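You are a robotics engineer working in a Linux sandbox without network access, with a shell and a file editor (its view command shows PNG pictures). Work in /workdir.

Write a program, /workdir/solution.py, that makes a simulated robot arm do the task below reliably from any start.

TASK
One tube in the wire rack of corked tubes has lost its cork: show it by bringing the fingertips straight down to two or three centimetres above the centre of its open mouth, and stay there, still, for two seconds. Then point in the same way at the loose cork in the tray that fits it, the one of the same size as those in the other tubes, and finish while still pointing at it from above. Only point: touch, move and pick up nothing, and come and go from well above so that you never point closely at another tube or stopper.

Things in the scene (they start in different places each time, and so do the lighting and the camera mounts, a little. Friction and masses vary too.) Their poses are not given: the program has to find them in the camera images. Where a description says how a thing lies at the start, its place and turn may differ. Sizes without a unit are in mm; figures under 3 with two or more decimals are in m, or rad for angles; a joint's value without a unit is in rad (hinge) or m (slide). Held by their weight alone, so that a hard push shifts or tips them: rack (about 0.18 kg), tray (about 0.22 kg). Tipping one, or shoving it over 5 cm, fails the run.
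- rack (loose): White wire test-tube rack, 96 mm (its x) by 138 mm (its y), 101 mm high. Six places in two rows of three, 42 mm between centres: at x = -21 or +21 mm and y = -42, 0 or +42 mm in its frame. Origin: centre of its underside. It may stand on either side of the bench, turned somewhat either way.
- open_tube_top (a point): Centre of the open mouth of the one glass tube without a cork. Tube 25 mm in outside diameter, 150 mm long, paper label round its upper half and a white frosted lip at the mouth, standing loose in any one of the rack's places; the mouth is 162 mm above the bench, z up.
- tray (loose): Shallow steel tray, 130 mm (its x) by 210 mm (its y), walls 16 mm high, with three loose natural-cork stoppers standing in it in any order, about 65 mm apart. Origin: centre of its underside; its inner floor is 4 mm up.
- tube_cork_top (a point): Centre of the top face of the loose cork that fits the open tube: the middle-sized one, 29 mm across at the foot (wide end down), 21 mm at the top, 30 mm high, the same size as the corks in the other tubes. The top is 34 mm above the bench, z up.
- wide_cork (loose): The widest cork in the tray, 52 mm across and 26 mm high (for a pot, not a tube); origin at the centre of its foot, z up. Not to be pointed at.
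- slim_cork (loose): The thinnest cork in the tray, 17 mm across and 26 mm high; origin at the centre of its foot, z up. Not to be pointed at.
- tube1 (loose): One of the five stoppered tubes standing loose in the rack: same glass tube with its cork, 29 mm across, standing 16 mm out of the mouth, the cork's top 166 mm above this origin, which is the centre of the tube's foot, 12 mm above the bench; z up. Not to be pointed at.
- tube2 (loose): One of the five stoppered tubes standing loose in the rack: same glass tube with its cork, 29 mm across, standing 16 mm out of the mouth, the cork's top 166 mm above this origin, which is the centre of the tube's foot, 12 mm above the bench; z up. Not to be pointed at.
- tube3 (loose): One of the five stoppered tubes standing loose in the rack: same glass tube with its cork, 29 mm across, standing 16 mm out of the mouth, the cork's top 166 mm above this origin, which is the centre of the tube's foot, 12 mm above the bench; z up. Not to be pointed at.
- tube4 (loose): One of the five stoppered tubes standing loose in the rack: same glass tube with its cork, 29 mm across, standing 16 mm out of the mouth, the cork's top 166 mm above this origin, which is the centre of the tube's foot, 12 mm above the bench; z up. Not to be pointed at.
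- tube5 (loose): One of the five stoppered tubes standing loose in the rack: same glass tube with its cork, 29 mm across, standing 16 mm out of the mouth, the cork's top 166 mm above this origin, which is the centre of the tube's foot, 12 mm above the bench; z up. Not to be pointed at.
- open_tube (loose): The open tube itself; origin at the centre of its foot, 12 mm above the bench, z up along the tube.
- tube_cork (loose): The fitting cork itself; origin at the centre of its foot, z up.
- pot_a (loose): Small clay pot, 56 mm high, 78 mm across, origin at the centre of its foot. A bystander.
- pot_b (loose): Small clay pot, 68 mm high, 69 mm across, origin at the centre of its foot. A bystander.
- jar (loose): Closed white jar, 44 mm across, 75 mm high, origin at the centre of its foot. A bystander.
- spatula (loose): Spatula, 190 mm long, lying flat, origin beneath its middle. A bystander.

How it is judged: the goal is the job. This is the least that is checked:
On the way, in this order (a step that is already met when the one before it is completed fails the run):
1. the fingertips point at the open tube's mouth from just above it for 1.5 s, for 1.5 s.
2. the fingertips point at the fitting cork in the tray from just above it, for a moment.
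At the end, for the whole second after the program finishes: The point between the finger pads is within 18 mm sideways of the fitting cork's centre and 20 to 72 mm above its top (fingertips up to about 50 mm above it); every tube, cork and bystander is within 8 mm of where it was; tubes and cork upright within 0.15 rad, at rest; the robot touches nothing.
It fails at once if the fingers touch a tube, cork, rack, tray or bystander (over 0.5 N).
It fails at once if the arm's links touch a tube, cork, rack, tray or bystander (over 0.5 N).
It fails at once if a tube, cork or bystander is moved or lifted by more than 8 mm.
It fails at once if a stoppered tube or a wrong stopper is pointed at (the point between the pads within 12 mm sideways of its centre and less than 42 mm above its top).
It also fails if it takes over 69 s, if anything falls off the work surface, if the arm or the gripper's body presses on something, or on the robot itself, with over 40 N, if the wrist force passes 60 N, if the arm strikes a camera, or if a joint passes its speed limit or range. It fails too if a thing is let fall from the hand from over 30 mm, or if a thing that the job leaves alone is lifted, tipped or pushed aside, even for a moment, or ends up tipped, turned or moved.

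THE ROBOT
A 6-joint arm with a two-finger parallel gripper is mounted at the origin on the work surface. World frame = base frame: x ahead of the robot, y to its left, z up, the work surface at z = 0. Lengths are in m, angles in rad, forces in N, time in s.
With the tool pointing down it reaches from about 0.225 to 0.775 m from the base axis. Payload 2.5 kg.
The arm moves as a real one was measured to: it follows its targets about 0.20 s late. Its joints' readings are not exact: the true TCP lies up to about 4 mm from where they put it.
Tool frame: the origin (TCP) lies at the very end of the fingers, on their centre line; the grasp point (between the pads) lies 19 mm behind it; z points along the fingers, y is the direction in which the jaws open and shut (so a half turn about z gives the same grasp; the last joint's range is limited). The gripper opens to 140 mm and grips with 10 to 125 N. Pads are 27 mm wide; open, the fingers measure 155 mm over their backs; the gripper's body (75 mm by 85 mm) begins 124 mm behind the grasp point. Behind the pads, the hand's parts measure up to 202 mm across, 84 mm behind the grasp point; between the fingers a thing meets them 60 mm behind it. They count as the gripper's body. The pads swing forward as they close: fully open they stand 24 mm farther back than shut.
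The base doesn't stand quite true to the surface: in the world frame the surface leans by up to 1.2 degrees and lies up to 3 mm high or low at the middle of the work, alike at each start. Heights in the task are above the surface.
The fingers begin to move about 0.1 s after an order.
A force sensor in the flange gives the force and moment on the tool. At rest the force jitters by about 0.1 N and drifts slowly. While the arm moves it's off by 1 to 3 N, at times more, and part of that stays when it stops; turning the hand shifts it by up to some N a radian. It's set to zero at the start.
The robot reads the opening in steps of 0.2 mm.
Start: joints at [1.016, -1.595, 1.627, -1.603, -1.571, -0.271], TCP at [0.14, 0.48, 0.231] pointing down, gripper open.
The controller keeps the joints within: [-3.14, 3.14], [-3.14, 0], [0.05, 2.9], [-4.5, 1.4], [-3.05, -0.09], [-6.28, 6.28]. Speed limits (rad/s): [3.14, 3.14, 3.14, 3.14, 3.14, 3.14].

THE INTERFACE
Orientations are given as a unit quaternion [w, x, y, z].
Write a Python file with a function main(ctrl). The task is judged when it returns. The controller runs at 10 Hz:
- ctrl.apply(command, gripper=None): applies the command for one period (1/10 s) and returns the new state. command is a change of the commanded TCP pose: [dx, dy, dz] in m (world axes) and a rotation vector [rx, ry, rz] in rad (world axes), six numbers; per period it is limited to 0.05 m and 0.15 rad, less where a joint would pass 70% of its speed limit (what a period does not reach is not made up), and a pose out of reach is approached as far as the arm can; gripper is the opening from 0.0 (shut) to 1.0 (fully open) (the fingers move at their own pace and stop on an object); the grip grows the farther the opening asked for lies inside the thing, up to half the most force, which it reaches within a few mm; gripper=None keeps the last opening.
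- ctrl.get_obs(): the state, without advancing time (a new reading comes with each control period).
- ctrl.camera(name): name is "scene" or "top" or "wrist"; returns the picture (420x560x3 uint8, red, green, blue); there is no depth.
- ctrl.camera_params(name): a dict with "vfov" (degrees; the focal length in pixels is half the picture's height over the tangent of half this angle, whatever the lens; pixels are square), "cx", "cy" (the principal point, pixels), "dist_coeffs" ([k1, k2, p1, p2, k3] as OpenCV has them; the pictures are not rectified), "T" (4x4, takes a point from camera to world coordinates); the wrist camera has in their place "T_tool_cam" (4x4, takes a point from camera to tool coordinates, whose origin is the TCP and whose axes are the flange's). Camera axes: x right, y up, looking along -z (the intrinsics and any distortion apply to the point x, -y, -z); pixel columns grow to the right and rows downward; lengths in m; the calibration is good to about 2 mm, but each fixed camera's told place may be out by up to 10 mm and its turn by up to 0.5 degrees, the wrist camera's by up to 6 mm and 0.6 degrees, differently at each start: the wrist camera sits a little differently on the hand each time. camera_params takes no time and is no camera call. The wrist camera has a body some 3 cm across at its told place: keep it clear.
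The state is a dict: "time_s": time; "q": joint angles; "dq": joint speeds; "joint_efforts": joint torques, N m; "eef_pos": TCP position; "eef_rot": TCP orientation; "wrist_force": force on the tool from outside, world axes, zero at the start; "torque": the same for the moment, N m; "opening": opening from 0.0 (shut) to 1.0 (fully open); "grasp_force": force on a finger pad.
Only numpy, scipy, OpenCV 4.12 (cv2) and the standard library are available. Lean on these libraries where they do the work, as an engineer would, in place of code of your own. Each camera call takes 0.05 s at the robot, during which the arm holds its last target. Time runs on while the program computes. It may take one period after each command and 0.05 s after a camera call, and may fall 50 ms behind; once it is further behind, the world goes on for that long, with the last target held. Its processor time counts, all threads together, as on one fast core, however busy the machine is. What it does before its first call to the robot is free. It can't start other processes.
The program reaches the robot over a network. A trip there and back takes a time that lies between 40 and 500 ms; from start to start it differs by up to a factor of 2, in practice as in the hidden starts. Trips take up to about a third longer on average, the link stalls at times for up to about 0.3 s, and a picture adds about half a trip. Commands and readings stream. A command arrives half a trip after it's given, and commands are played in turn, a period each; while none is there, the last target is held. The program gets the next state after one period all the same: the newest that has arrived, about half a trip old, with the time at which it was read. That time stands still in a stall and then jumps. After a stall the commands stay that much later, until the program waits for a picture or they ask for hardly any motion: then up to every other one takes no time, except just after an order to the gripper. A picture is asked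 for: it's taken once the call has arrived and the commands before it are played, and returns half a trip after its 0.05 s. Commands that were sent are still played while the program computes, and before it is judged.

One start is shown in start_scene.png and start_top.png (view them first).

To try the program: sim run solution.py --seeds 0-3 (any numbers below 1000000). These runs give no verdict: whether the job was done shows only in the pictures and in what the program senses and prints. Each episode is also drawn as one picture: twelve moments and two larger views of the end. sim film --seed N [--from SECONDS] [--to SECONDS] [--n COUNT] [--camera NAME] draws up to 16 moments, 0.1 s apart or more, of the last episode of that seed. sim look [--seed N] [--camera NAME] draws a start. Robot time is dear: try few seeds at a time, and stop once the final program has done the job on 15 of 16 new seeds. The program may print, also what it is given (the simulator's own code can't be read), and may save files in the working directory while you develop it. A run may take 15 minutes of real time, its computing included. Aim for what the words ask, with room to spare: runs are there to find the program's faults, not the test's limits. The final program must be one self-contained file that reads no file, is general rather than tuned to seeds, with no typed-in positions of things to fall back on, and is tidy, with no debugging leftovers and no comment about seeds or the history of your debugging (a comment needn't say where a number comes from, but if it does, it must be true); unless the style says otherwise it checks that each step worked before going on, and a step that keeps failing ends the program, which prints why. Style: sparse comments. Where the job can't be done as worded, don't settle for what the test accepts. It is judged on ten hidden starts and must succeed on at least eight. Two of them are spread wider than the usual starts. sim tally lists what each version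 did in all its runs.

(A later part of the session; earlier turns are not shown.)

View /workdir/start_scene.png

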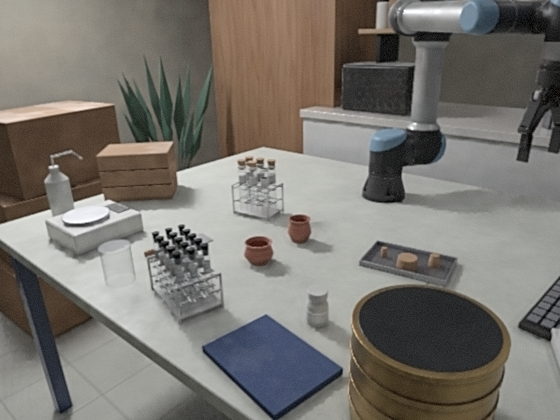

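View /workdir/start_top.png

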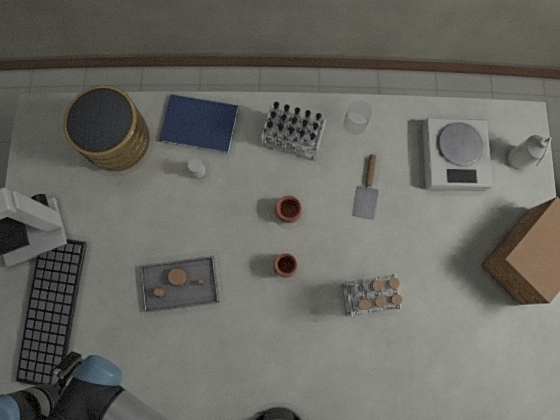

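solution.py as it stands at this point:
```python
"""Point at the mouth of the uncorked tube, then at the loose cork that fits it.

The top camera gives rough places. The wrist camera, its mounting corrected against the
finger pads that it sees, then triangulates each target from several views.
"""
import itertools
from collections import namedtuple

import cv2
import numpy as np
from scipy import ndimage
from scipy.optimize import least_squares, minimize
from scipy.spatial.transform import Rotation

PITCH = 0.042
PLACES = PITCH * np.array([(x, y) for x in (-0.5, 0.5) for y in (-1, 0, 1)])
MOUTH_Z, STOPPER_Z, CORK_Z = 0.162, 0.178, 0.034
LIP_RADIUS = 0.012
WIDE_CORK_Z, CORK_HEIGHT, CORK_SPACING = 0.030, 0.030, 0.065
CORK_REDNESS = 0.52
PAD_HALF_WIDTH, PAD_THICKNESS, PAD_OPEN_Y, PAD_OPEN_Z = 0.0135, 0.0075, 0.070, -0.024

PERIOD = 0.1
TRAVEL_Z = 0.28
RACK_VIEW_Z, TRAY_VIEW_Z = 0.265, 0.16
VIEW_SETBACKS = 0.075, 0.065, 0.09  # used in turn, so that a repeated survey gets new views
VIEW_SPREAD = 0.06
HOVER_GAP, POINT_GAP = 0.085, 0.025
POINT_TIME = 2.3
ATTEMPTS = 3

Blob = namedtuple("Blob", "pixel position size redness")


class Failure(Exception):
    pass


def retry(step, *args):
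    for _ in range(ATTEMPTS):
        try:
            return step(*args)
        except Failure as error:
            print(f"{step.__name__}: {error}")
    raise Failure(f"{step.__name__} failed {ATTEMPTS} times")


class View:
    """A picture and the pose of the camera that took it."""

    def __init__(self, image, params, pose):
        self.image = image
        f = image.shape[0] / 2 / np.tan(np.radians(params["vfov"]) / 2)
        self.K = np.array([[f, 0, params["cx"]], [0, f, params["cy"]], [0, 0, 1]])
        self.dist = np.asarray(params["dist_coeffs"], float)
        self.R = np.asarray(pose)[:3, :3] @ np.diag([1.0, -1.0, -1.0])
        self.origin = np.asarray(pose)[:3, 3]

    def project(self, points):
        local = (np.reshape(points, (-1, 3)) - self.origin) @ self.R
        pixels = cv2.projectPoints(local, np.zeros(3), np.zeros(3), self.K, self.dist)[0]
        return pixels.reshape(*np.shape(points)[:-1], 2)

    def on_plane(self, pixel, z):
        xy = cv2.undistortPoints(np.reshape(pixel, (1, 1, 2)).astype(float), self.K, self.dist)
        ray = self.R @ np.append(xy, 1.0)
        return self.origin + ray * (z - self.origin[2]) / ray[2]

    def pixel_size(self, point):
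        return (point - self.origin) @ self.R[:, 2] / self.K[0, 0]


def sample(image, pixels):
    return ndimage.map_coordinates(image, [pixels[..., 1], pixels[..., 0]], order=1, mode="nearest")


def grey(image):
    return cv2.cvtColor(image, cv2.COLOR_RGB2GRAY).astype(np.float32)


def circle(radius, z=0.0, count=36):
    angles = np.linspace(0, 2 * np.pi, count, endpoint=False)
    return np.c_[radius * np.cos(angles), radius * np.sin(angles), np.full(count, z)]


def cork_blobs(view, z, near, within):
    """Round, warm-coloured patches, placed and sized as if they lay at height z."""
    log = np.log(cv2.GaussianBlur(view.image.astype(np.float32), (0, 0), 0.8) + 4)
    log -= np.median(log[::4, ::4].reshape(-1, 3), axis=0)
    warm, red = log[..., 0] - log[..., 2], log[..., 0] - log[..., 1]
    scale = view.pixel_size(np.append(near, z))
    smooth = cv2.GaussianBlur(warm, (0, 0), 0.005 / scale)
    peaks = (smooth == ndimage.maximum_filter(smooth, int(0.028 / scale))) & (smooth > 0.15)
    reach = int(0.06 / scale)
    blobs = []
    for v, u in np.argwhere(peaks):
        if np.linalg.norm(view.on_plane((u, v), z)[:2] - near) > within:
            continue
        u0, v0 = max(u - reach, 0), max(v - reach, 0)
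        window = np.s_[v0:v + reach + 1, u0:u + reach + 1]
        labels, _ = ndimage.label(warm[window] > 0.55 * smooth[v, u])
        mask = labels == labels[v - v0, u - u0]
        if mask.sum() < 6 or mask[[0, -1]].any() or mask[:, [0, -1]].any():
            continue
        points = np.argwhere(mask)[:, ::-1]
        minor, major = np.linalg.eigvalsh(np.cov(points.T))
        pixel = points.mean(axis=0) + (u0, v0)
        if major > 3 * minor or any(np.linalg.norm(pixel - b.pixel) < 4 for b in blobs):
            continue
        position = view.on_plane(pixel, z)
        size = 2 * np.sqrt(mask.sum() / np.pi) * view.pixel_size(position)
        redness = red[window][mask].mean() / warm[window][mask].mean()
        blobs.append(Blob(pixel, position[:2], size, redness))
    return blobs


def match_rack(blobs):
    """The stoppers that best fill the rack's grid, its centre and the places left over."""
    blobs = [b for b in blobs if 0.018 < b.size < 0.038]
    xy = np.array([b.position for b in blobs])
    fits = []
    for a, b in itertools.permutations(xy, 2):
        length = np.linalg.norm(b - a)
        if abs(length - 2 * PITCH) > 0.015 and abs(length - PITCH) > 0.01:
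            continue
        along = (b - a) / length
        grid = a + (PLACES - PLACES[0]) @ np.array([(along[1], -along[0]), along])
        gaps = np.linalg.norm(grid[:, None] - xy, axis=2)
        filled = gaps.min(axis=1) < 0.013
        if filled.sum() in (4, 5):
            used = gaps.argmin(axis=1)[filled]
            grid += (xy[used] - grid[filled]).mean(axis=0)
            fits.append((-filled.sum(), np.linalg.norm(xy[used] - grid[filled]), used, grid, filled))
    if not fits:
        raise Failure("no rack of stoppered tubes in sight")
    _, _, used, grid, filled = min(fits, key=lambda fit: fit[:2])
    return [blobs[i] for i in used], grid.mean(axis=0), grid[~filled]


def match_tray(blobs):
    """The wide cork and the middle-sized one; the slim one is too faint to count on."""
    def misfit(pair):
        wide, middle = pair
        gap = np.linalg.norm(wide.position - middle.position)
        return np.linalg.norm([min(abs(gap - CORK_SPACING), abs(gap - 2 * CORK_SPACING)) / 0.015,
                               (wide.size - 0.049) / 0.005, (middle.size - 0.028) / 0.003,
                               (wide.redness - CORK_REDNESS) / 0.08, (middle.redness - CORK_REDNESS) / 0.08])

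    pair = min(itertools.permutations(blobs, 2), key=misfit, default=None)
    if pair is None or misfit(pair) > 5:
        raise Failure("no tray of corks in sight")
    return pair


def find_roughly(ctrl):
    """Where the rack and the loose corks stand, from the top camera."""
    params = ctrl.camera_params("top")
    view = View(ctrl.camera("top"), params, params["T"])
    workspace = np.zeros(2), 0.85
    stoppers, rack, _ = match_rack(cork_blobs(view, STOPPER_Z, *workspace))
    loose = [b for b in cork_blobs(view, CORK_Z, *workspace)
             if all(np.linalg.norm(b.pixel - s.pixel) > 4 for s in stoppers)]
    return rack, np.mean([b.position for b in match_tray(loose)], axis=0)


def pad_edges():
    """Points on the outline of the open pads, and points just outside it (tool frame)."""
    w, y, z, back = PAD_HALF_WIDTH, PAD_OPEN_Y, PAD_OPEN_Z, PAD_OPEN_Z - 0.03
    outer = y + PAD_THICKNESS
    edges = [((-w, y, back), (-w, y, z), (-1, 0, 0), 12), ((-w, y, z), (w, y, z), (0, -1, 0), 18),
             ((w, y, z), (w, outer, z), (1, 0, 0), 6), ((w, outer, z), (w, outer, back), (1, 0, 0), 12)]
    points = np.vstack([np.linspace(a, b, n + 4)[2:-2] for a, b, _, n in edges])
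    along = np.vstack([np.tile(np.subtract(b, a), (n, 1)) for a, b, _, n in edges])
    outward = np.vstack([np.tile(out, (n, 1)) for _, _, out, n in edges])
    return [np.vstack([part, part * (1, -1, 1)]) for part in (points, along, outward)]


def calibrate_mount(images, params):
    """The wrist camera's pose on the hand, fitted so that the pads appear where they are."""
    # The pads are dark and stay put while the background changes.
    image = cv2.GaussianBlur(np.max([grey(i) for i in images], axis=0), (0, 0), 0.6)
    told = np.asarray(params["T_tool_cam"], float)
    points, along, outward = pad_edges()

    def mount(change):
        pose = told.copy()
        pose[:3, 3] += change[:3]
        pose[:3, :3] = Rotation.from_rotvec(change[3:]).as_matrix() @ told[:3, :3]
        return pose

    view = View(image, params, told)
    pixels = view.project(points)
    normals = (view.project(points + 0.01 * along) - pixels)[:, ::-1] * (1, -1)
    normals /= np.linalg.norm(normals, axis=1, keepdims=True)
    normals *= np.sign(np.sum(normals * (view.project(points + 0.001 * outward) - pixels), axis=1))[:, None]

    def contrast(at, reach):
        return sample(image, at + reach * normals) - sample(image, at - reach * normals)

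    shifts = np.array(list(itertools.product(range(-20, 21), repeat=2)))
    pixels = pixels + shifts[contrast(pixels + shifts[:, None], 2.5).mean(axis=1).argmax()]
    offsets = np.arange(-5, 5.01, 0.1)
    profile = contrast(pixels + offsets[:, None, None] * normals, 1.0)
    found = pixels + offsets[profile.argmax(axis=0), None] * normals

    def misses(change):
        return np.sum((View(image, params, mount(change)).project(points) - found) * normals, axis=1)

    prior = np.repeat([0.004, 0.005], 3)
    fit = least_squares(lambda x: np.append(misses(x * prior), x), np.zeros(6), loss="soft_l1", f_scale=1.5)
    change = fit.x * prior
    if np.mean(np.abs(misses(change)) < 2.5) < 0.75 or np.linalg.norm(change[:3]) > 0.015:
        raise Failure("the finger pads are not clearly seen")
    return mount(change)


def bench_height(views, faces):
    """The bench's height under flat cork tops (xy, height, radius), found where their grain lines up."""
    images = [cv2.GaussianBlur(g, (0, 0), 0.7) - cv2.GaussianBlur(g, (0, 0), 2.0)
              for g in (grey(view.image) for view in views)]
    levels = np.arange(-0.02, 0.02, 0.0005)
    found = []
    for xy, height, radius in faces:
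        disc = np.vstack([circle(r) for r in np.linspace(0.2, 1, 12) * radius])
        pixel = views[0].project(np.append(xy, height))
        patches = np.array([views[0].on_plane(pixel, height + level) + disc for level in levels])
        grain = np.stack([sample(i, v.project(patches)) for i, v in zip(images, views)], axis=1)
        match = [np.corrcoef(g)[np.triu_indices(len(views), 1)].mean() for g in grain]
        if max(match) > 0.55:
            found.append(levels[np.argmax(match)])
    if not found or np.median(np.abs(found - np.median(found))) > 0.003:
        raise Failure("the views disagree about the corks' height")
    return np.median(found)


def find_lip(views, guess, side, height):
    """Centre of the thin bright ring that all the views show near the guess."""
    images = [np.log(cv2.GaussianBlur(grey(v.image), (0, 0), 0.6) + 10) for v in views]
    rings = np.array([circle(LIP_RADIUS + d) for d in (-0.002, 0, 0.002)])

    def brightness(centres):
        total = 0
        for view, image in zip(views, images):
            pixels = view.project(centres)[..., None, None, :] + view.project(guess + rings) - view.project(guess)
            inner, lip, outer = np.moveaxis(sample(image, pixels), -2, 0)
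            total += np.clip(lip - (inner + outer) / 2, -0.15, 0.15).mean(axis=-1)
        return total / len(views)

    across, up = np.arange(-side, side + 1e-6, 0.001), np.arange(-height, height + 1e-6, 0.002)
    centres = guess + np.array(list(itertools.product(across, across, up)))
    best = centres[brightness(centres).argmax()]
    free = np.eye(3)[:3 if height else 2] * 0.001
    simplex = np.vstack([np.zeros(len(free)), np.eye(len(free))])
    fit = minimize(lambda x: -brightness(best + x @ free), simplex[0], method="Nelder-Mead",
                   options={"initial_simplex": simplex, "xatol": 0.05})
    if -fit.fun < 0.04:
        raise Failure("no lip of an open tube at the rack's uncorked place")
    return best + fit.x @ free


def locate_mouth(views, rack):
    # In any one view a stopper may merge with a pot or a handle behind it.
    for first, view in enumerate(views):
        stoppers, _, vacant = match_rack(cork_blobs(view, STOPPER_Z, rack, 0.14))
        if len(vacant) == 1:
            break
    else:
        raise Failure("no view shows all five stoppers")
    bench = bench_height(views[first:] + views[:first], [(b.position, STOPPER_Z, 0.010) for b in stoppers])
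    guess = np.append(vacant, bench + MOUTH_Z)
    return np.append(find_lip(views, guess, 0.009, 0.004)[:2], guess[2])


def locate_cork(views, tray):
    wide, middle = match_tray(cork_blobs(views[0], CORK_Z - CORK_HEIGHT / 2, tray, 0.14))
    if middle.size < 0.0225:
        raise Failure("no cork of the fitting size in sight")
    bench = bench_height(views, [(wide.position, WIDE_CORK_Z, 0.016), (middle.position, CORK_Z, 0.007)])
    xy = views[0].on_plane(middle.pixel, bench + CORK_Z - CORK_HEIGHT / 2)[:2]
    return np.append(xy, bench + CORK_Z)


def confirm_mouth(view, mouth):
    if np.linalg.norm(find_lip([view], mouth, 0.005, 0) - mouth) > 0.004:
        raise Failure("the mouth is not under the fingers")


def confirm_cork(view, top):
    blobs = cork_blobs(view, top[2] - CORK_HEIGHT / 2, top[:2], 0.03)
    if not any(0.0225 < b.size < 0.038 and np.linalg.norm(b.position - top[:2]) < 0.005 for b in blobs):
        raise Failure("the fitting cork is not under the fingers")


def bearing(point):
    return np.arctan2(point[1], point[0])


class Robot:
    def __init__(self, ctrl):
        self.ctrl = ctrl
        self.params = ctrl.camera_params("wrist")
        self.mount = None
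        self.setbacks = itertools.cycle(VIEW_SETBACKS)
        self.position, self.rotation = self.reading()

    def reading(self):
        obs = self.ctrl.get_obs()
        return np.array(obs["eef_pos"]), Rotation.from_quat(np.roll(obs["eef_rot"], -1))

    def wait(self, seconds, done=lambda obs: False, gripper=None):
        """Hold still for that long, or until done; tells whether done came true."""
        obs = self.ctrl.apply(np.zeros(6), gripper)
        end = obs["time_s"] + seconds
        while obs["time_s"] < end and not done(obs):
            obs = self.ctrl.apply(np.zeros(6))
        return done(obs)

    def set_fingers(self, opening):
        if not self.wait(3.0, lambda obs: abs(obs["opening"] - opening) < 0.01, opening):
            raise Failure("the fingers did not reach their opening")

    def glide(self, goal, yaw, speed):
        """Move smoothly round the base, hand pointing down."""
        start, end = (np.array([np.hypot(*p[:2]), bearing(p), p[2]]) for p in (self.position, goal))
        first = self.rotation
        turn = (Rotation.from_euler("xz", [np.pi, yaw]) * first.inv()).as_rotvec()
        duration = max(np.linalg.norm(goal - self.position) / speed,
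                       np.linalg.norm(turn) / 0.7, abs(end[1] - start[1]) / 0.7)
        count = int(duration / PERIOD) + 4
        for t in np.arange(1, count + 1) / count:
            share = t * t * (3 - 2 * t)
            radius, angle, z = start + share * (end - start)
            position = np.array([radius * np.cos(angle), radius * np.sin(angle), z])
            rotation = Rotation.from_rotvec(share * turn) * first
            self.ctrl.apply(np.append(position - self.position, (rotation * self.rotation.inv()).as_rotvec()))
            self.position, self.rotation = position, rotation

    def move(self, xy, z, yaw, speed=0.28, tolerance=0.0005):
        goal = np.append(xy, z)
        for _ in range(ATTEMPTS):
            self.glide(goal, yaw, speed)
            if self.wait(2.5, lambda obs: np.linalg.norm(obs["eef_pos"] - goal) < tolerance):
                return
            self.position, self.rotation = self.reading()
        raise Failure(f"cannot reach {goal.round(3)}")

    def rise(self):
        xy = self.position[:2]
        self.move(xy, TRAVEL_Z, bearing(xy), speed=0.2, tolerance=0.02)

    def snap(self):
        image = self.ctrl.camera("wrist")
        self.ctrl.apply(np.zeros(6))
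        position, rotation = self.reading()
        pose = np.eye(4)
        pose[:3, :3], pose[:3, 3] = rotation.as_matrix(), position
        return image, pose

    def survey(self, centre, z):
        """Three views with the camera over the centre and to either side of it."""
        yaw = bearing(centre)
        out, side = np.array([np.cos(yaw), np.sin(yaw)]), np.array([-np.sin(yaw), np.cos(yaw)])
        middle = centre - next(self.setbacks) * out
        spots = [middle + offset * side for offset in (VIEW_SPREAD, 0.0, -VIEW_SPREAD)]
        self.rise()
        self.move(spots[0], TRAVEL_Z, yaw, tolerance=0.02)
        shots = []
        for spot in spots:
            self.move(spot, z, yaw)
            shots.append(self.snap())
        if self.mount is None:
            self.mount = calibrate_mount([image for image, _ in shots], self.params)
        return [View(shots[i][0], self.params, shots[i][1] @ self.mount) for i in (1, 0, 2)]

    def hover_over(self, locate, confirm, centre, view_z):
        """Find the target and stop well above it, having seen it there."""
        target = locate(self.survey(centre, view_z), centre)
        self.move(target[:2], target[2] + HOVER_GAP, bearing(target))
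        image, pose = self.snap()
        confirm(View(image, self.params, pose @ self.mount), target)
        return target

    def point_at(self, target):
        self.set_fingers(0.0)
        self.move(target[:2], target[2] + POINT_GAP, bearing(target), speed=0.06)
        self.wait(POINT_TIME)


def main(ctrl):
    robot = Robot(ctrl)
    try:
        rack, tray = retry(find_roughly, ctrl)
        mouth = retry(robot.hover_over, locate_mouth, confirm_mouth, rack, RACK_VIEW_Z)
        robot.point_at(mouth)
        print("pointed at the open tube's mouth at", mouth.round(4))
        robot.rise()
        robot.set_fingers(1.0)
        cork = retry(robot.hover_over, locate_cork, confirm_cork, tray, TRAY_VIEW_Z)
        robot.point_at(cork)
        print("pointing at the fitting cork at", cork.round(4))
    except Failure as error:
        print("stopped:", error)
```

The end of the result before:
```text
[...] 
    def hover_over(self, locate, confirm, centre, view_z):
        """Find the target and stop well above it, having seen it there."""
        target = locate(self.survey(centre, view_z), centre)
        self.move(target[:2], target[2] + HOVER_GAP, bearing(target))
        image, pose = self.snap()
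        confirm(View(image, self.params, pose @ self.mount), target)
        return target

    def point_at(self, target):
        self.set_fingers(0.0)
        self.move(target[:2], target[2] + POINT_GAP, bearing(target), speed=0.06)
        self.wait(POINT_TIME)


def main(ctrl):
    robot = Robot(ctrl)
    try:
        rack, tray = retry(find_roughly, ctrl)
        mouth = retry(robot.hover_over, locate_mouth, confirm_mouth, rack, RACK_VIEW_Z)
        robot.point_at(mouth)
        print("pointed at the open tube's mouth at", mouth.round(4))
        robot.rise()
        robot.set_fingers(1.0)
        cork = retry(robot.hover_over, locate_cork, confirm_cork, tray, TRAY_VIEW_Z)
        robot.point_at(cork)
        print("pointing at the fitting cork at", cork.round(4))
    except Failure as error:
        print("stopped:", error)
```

```bash
cd /workdir; python3 - <<'E'
s=open('solution.py').read()
s=s.replace('"""Points on the outline of the open pads, and points just outside it (tool frame)."""','"""Points on the outline of the open pads, with directions along and out of it (tool frame)."""')
s=s.replace('''def circle(radius, z=0.0, count=36):
    angles = np.linspace(0, 2 * np.pi, count, endpoint=False)
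    return np.c_[radius * np.cos(angles), radius * np.sin(angles), np.full(count, z)]''','''def circle(radius):
    angles = np.radians(np.arange(0, 360, 10))
    return radius * np.c_[np.cos(angles), np.sin(angles), np.zeros_like(angles)]''')
open('solution.py','w').write(s)
E
sim run solution.py --seeds 5000-5007
```

```text
seed 5000: ran (31.98 s, 0.37 s of it while the program computed)
  peaks (forces smoothed over 0.04 s; joint_speed as a share of its limit): {'wrist_N': 0.95, 'joint_speed': 0.27}
  printed:
    pointed at the open tube's mouth at [ 0.4369 -0.1567  0.162 ]
    pointing at the fitting cork at [0.5178 0.2453 0.0315]
seed 5001: ran (34.53 s, 0.36 s of it while the program computed)
  peaks (forces smoothed over 0.04 s; joint_speed as a share of its limit): {'wrist_N': 1.2, 'joint_speed': 0.23}
  printed:
    pointed at the open tube's mouth at [ 0.5944 -0.1599  0.164 ]
    pointing at the fitting cork at [0.6128 0.3004 0.0325]
seed 5002: ran (30.34 s, 0.38 s of it while the program computed)
  peaks (forces smoothed over 0.04 s; joint_speed as a share of its limit): {'wrist_N': 0.91, 'joint_speed': 0.2}
  printed:
    pointed at the open tube's mouth at [0.5316 0.2298 0.16  ]
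    pointing at the fitting cork at [ 0.4775 -0.1123  0.034 ]
seed 5003: ran (30.41 s, 0.38 s of it while the program computed)
  peaks (forces smoothed over 0.04 s; joint_speed as a share of its limit): {'wrist_N': 0.95, 'joint_speed': 0.25}
  printed:
    pointed at the open tube's mouth at [0.431  0.0678 0.1595]
    pointing at the fitting cork at [ 0.4538 -0.4023  0.0353]
seed 5004: ran (31.19 s, 0.37 s of it while the program computed)
  peaks (forces smoothed over 0.04 s; joint_speed as a share of its limit): {'wrist_N': 1.03, 'joint_speed': 0.27}
  printed:
    pointed at the open tube's mouth at [ 0.4634 -0.1487  0.1615]
    pointing at the fitting cork at [0.5645 0.1992 0.0323]
seed 5005: ran (33.27 s, 0.36 s of it while the program computed)
  peaks (forces smoothed over 0.04 s; joint_speed as a share of its limit): {'wrist_N': 1.05, 'joint_speed': 0.26}
  printed:
    pointed at the open tube's mouth at [ 0.5477 -0.3453  0.1645]
    pointing at the fitting cork at [0.5321 0.2885 0.0328]
seed 5006: ran (31.04 s, 0.35 s of it while the program computed)
  peaks (forces smoothed over 0.04 s; joint_speed as a share of its limit): {'wrist_N': 1.12, 'joint_speed': 0.19}
  printed:
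    pointed at the open tube's mouth at [0.5132 0.3061 0.16  ]
    pointing at the fitting cork at [ 0.5664 -0.172   0.035 ]
seed 5007: ran (33.18 s, 0.38 s of it while the program computed)
  peaks (forces smoothed over 0.04 s; joint_speed as a share of its limit): {'wrist_N': 1.73, 'joint_speed': 0.28}
  printed:
    pointed at the open tube's mouth at [ 0.382  -0.3941  0.1635]
    pointing at the fitting cork at [0.5125 0.3115 0.032 ]
seed 5000 drawn, picture: /workdir/pics/film_20_5000.png
seed 5001 drawn, picture: /workdir/pics/film_20_5001.png
seed 5002 drawn, picture: /workdir/pics/film_20_5002.png
seed 5003 drawn, picture: /workdir/pics/film_20_5003.png
seed 5004 drawn, picture: /workdir/pics/film_20_5004.png
seed 5005 drawn, picture: /workdir/pics/film_20_5005.png
seed 5006 drawn, picture: /workdir/pics/film_20_5006.png
seed 5007 drawn, picture: /workdir/pics/film_20_5007.png
8 run
```

```bash
cd /workdir; sim run solution.py --seeds 5008-5015; sim film --seed 5000 --from 10 --to 17.5 --n 16 --camera wrist
```

```text
seed 5008: ran (31.4 s, 0.35 s of it while the program computed)
  peaks (forces smoothed over 0.04 s; joint_speed as a share of its limit): {'wrist_N': 0.9, 'joint_speed': 0.24}
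  printed:
    pointed at the open tube's mouth at [0.4754 0.2492 0.1595]
    pointing at the fitting cork at [ 0.4021 -0.1531  0.0335]
seed 5009: ran (34.94 s, 0.33 s of it while the program computed)
  peaks (forces smoothed over 0.04 s; joint_speed as a share of its limit): {'wrist_N': 1.02, 'joint_speed': 0.28}
  printed:
    pointed at the open tube's mouth at [ 0.428  -0.4092  0.1635]
    pointing at the fitting cork at [0.4187 0.396  0.0308]
seed 5010: ran (33.62 s, 0.34 s of it while the program computed)
  peaks (forces smoothed over 0.04 s; joint_speed as a share of its limit): {'wrist_N': 1.64, 'joint_speed': 0.21}
  printed:
    pointed at the open tube's mouth at [ 0.6468 -0.2224  0.164 ]
    pointing at the fitting cork at [0.4724 0.2602 0.0313]
seed 5011: ran (32.8 s, 0.36 s of it while the program computed)
  peaks (forces smoothed over 0.04 s; joint_speed as a share of its limit): {'wrist_N': 0.92, 'joint_speed': 0.24}
  printed:
    pointed at the open tube's mouth at [0.5168 0.1328 0.161 ]
    pointing at the fitting cork at [ 0.5366 -0.1399  0.035 ]
seed 5012: ran (33.32 s, 0.33 s of it while the program computed)
  peaks (forces smoothed over 0.04 s; joint_speed as a share of its limit): {'wrist_N': 1.18, 'joint_speed': 0.19}
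  printed:
    pointed at the open tube's mouth at [0.6192 0.2617 0.1615]
    pointing at the fitting cork at [ 0.5257 -0.2758  0.0345]
seed 5013: ran (30.36 s, 0.33 s of it while the program computed)
  peaks (forces smoothed over 0.04 s; joint_speed as a share of its limit): {'wrist_N': 0.94, 'joint_speed': 0.22}
  printed:
    pointed at the open tube's mouth at [0.5348 0.1578 0.1605]
    pointing at the fitting cork at [ 0.4021 -0.1517  0.0325]
seed 5014: ran (30.51 s, 0.31 s of it while the program computed)
  peaks (forces smoothed over 0.04 s; joint_speed as a share of its limit): {'wrist_N': 0.9, 'joint_speed': 0.18}
  printed:
    pointed at the open tube's mouth at [0.5907 0.2565 0.1615]
    pointing at the fitting cork at [ 0.654  -0.2077  0.036 ]
seed 5015: ran (32.45 s, 0.29 s of it while the program computed)
  peaks (forces smoothed over 0.04 s; joint_speed as a share of its limit): {'wrist_N': 0.95, 'joint_speed': 0.24}
  printed:
    pointed at the open tube's mouth at [ 0.5454 -0.2672  0.1645]
    pointing at the fitting cork at [0.4164 0.2969 0.0318]
seed 5008 drawn, picture: /workdir/pics/film_28_5008.png
seed 5009 drawn, picture: /workdir/pics/film_28_5009.png
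seed 5010 drawn, picture: /workdir/pics/film_28_5010.png
seed 5011 drawn, picture: /workdir/pics/film_28_5011.png
seed 5012 drawn, picture: /workdir/pics/film_28_5012.png
seed 5013 drawn, picture: /workdir/pics/film_28_5013.png
seed 5014 drawn, picture: /workdir/pics/film_28_5014.png
seed 5015 drawn, picture: /workdir/pics/film_28_5015.png
8 run
picture: /workdir/pics/part_1_5000.png
```

```bash
cd /workdir; for s in $(seq 5000 5015); do sim film --seed $s --from 12 --to 15 --n 4 --camera wrist | sed 's/picture: //' ; done > parts.txt; python3 - <<'E'
import cv2,glob,numpy as np
F=sorted(glob.glob('pics/film_2[08]_50*.png'),key=lambda f:f[-8:])
T=[cv2.imread(f)[675+110:675+350,130:490] for f in F]
cv2.imwrite('m.png',np.vstack([np.hstack(T[k:k+4]) for k in range(0,16,4)]))
P=[cv2.imread(f.strip()) for f in open('parts.txt')]; print(P[0].shape)
h,w=P[0].shape[:2]
R=[]
for p in P:
    tiles=[p[y:y+225,x:x+300] for y in range(0,h,225) for x in range(0,w,300)][:4] if h<300 else None
    R.append(np.hstack([cv2.resize(t[85:165,115:195],None,fx=2.8,fy=2.8,interpolation=cv2.INTER_CUBIC) for t in tiles]) if tiles else cv2.resize(p,None,fx=.6,fy=.6))
cv2.imwrite('m2.png',np.vstack([np.hstack(R[k:k+2]) for k in range(0,16,2)]))
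import re
pts=[(.4369,-.1567,0),(.5178,.2453,-2.5),(.5944,-.1599,2),(.6128,.3004,-1.5),(.5316,.2298,-2),(.4775,-.1123,0),(.431,.0678,-2.5),(.4538,-.4023,1.3),(.4634,-.1487,-.5),(.5645,.1992,-1.7),(.5477,-.3453,2.5),(.5321,.2885,-1.2),(.5132,.3061,-2),(.5664,-.172,1),(.382,-.3941,1.5),(.5125,.3115,-2)]
A=np.array(pts); X=np.c_[A[:,:2],np.ones(len(A))]; c=np.linalg.lstsq(X,A[:,2],rcond=None)[0]; print(c,np.abs(X@c-A[:,2]).max())
E
sim tally
```

View /workdir/m.png

View /workdir/m2.png

View /workdir/pics/part_1_5000.png

```text
(900, 1200, 3)
[10.81267593 -6.69145774 -5.95036319] 0.9274238906446615
version 1, probe.py: 1 runs, on seeds 1; peak wrist force 0 N, highest fall 0 mm, largest shift of a thing to be left alone 0 mm
version 2, collect.py: 3 runs, on seeds 1-3; peak wrist force 1 N, highest fall 0 mm, largest shift of a thing to be left alone 0 mm
version 3, dev.py: 2 runs, on seeds 4-5; peak wrist force 1 N, highest fall 0 mm, largest shift of a thing to be left alone 0 mm
version 4, dev.py: 6 runs, on seeds 115,122,139,148,155-156; peak wrist force 1 N, highest fall 0 mm, largest shift of a thing to be left alone 0 mm
version 5, solution.py as it stands: 16 runs, on seeds 5000-5015; peak wrist force 2 N, highest fall 0 mm, largest shift of a thing to be left alone 0 mm
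```

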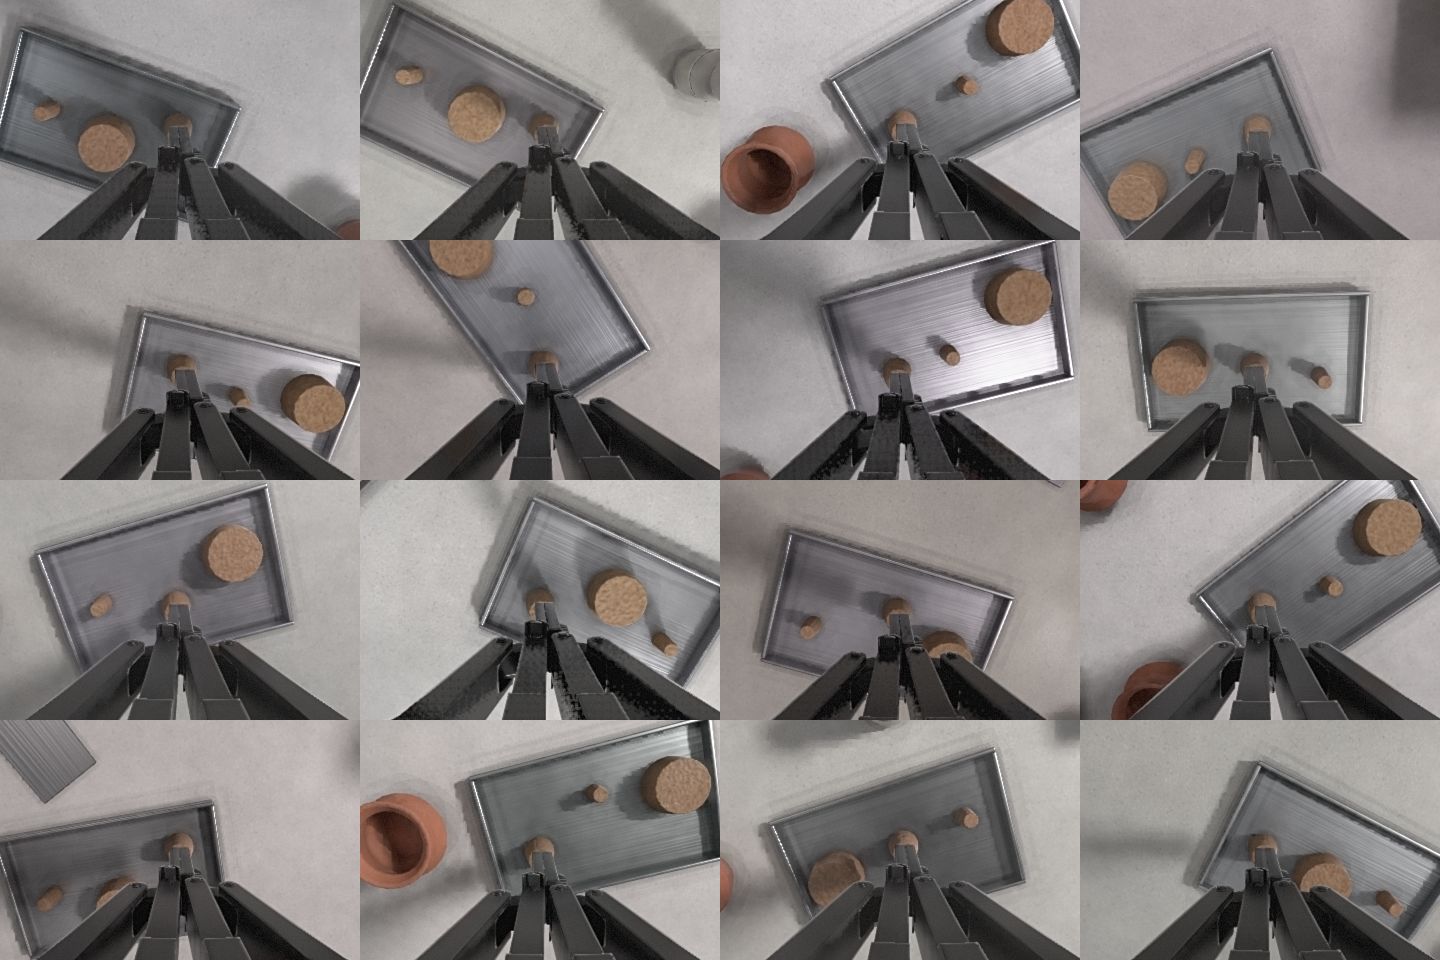

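```text
read_image /workdir/m2.png failed: ret.returncode=1, ret.stderr=b'convert: the picture is 1440x4320 pixels; each side may be at most 4096\n'
```

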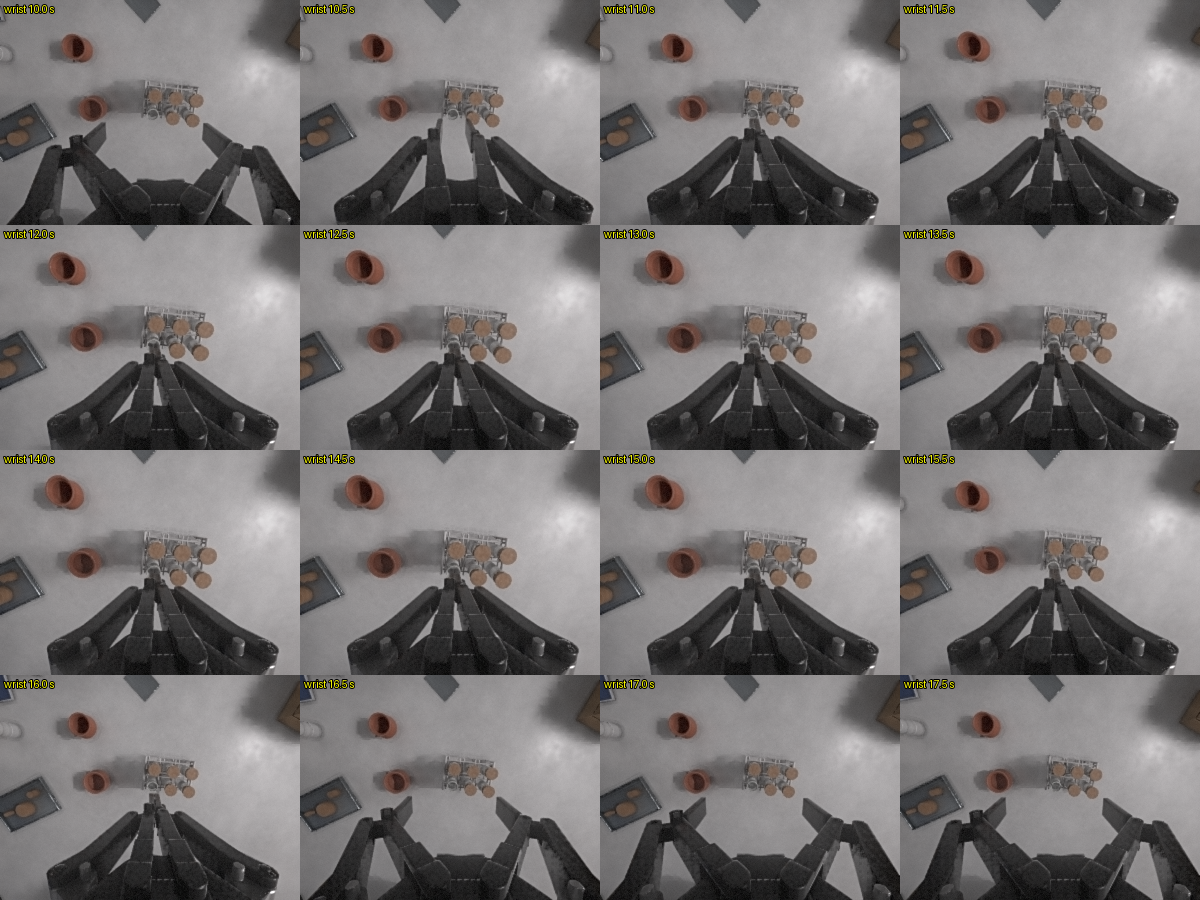

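```bash
cd /workdir; python3 - <<'E'
import cv2,numpy as np
R=[]
for f in open('parts.txt'):
    p=cv2.imread(f.strip())
    R.append(np.hstack([p[y+150:y+350,x+200:x+420] for y in (0,450) for x in (0,600)]))
cv2.imwrite('m2.png',np.vstack([np.hstack(R[k:k+2]) for k in range(0,16,2)]))
E
```

View /workdir/m2.png

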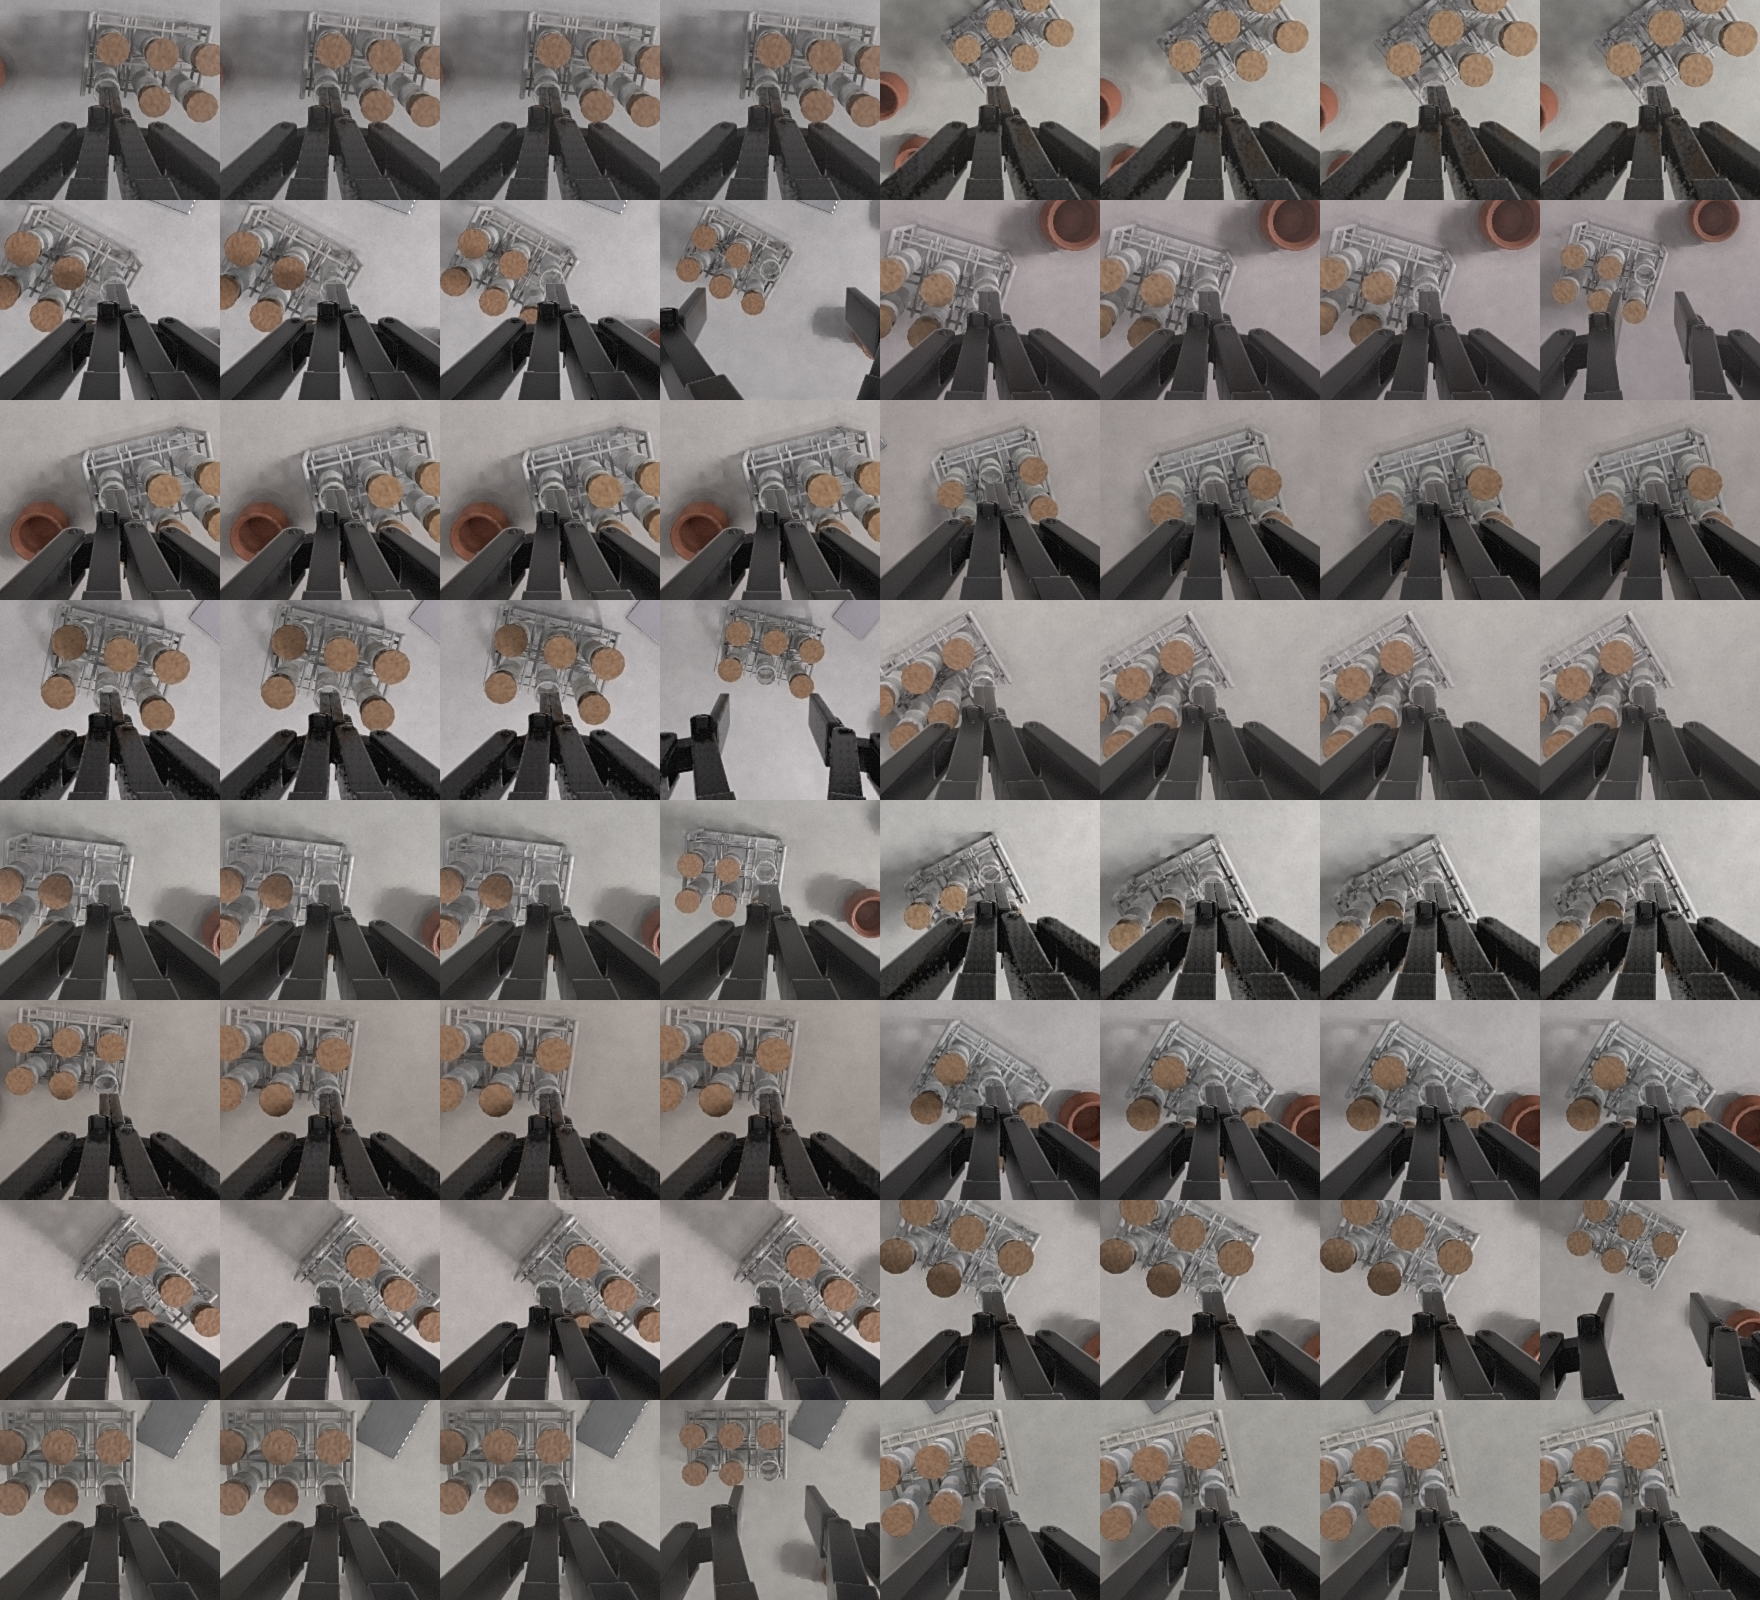

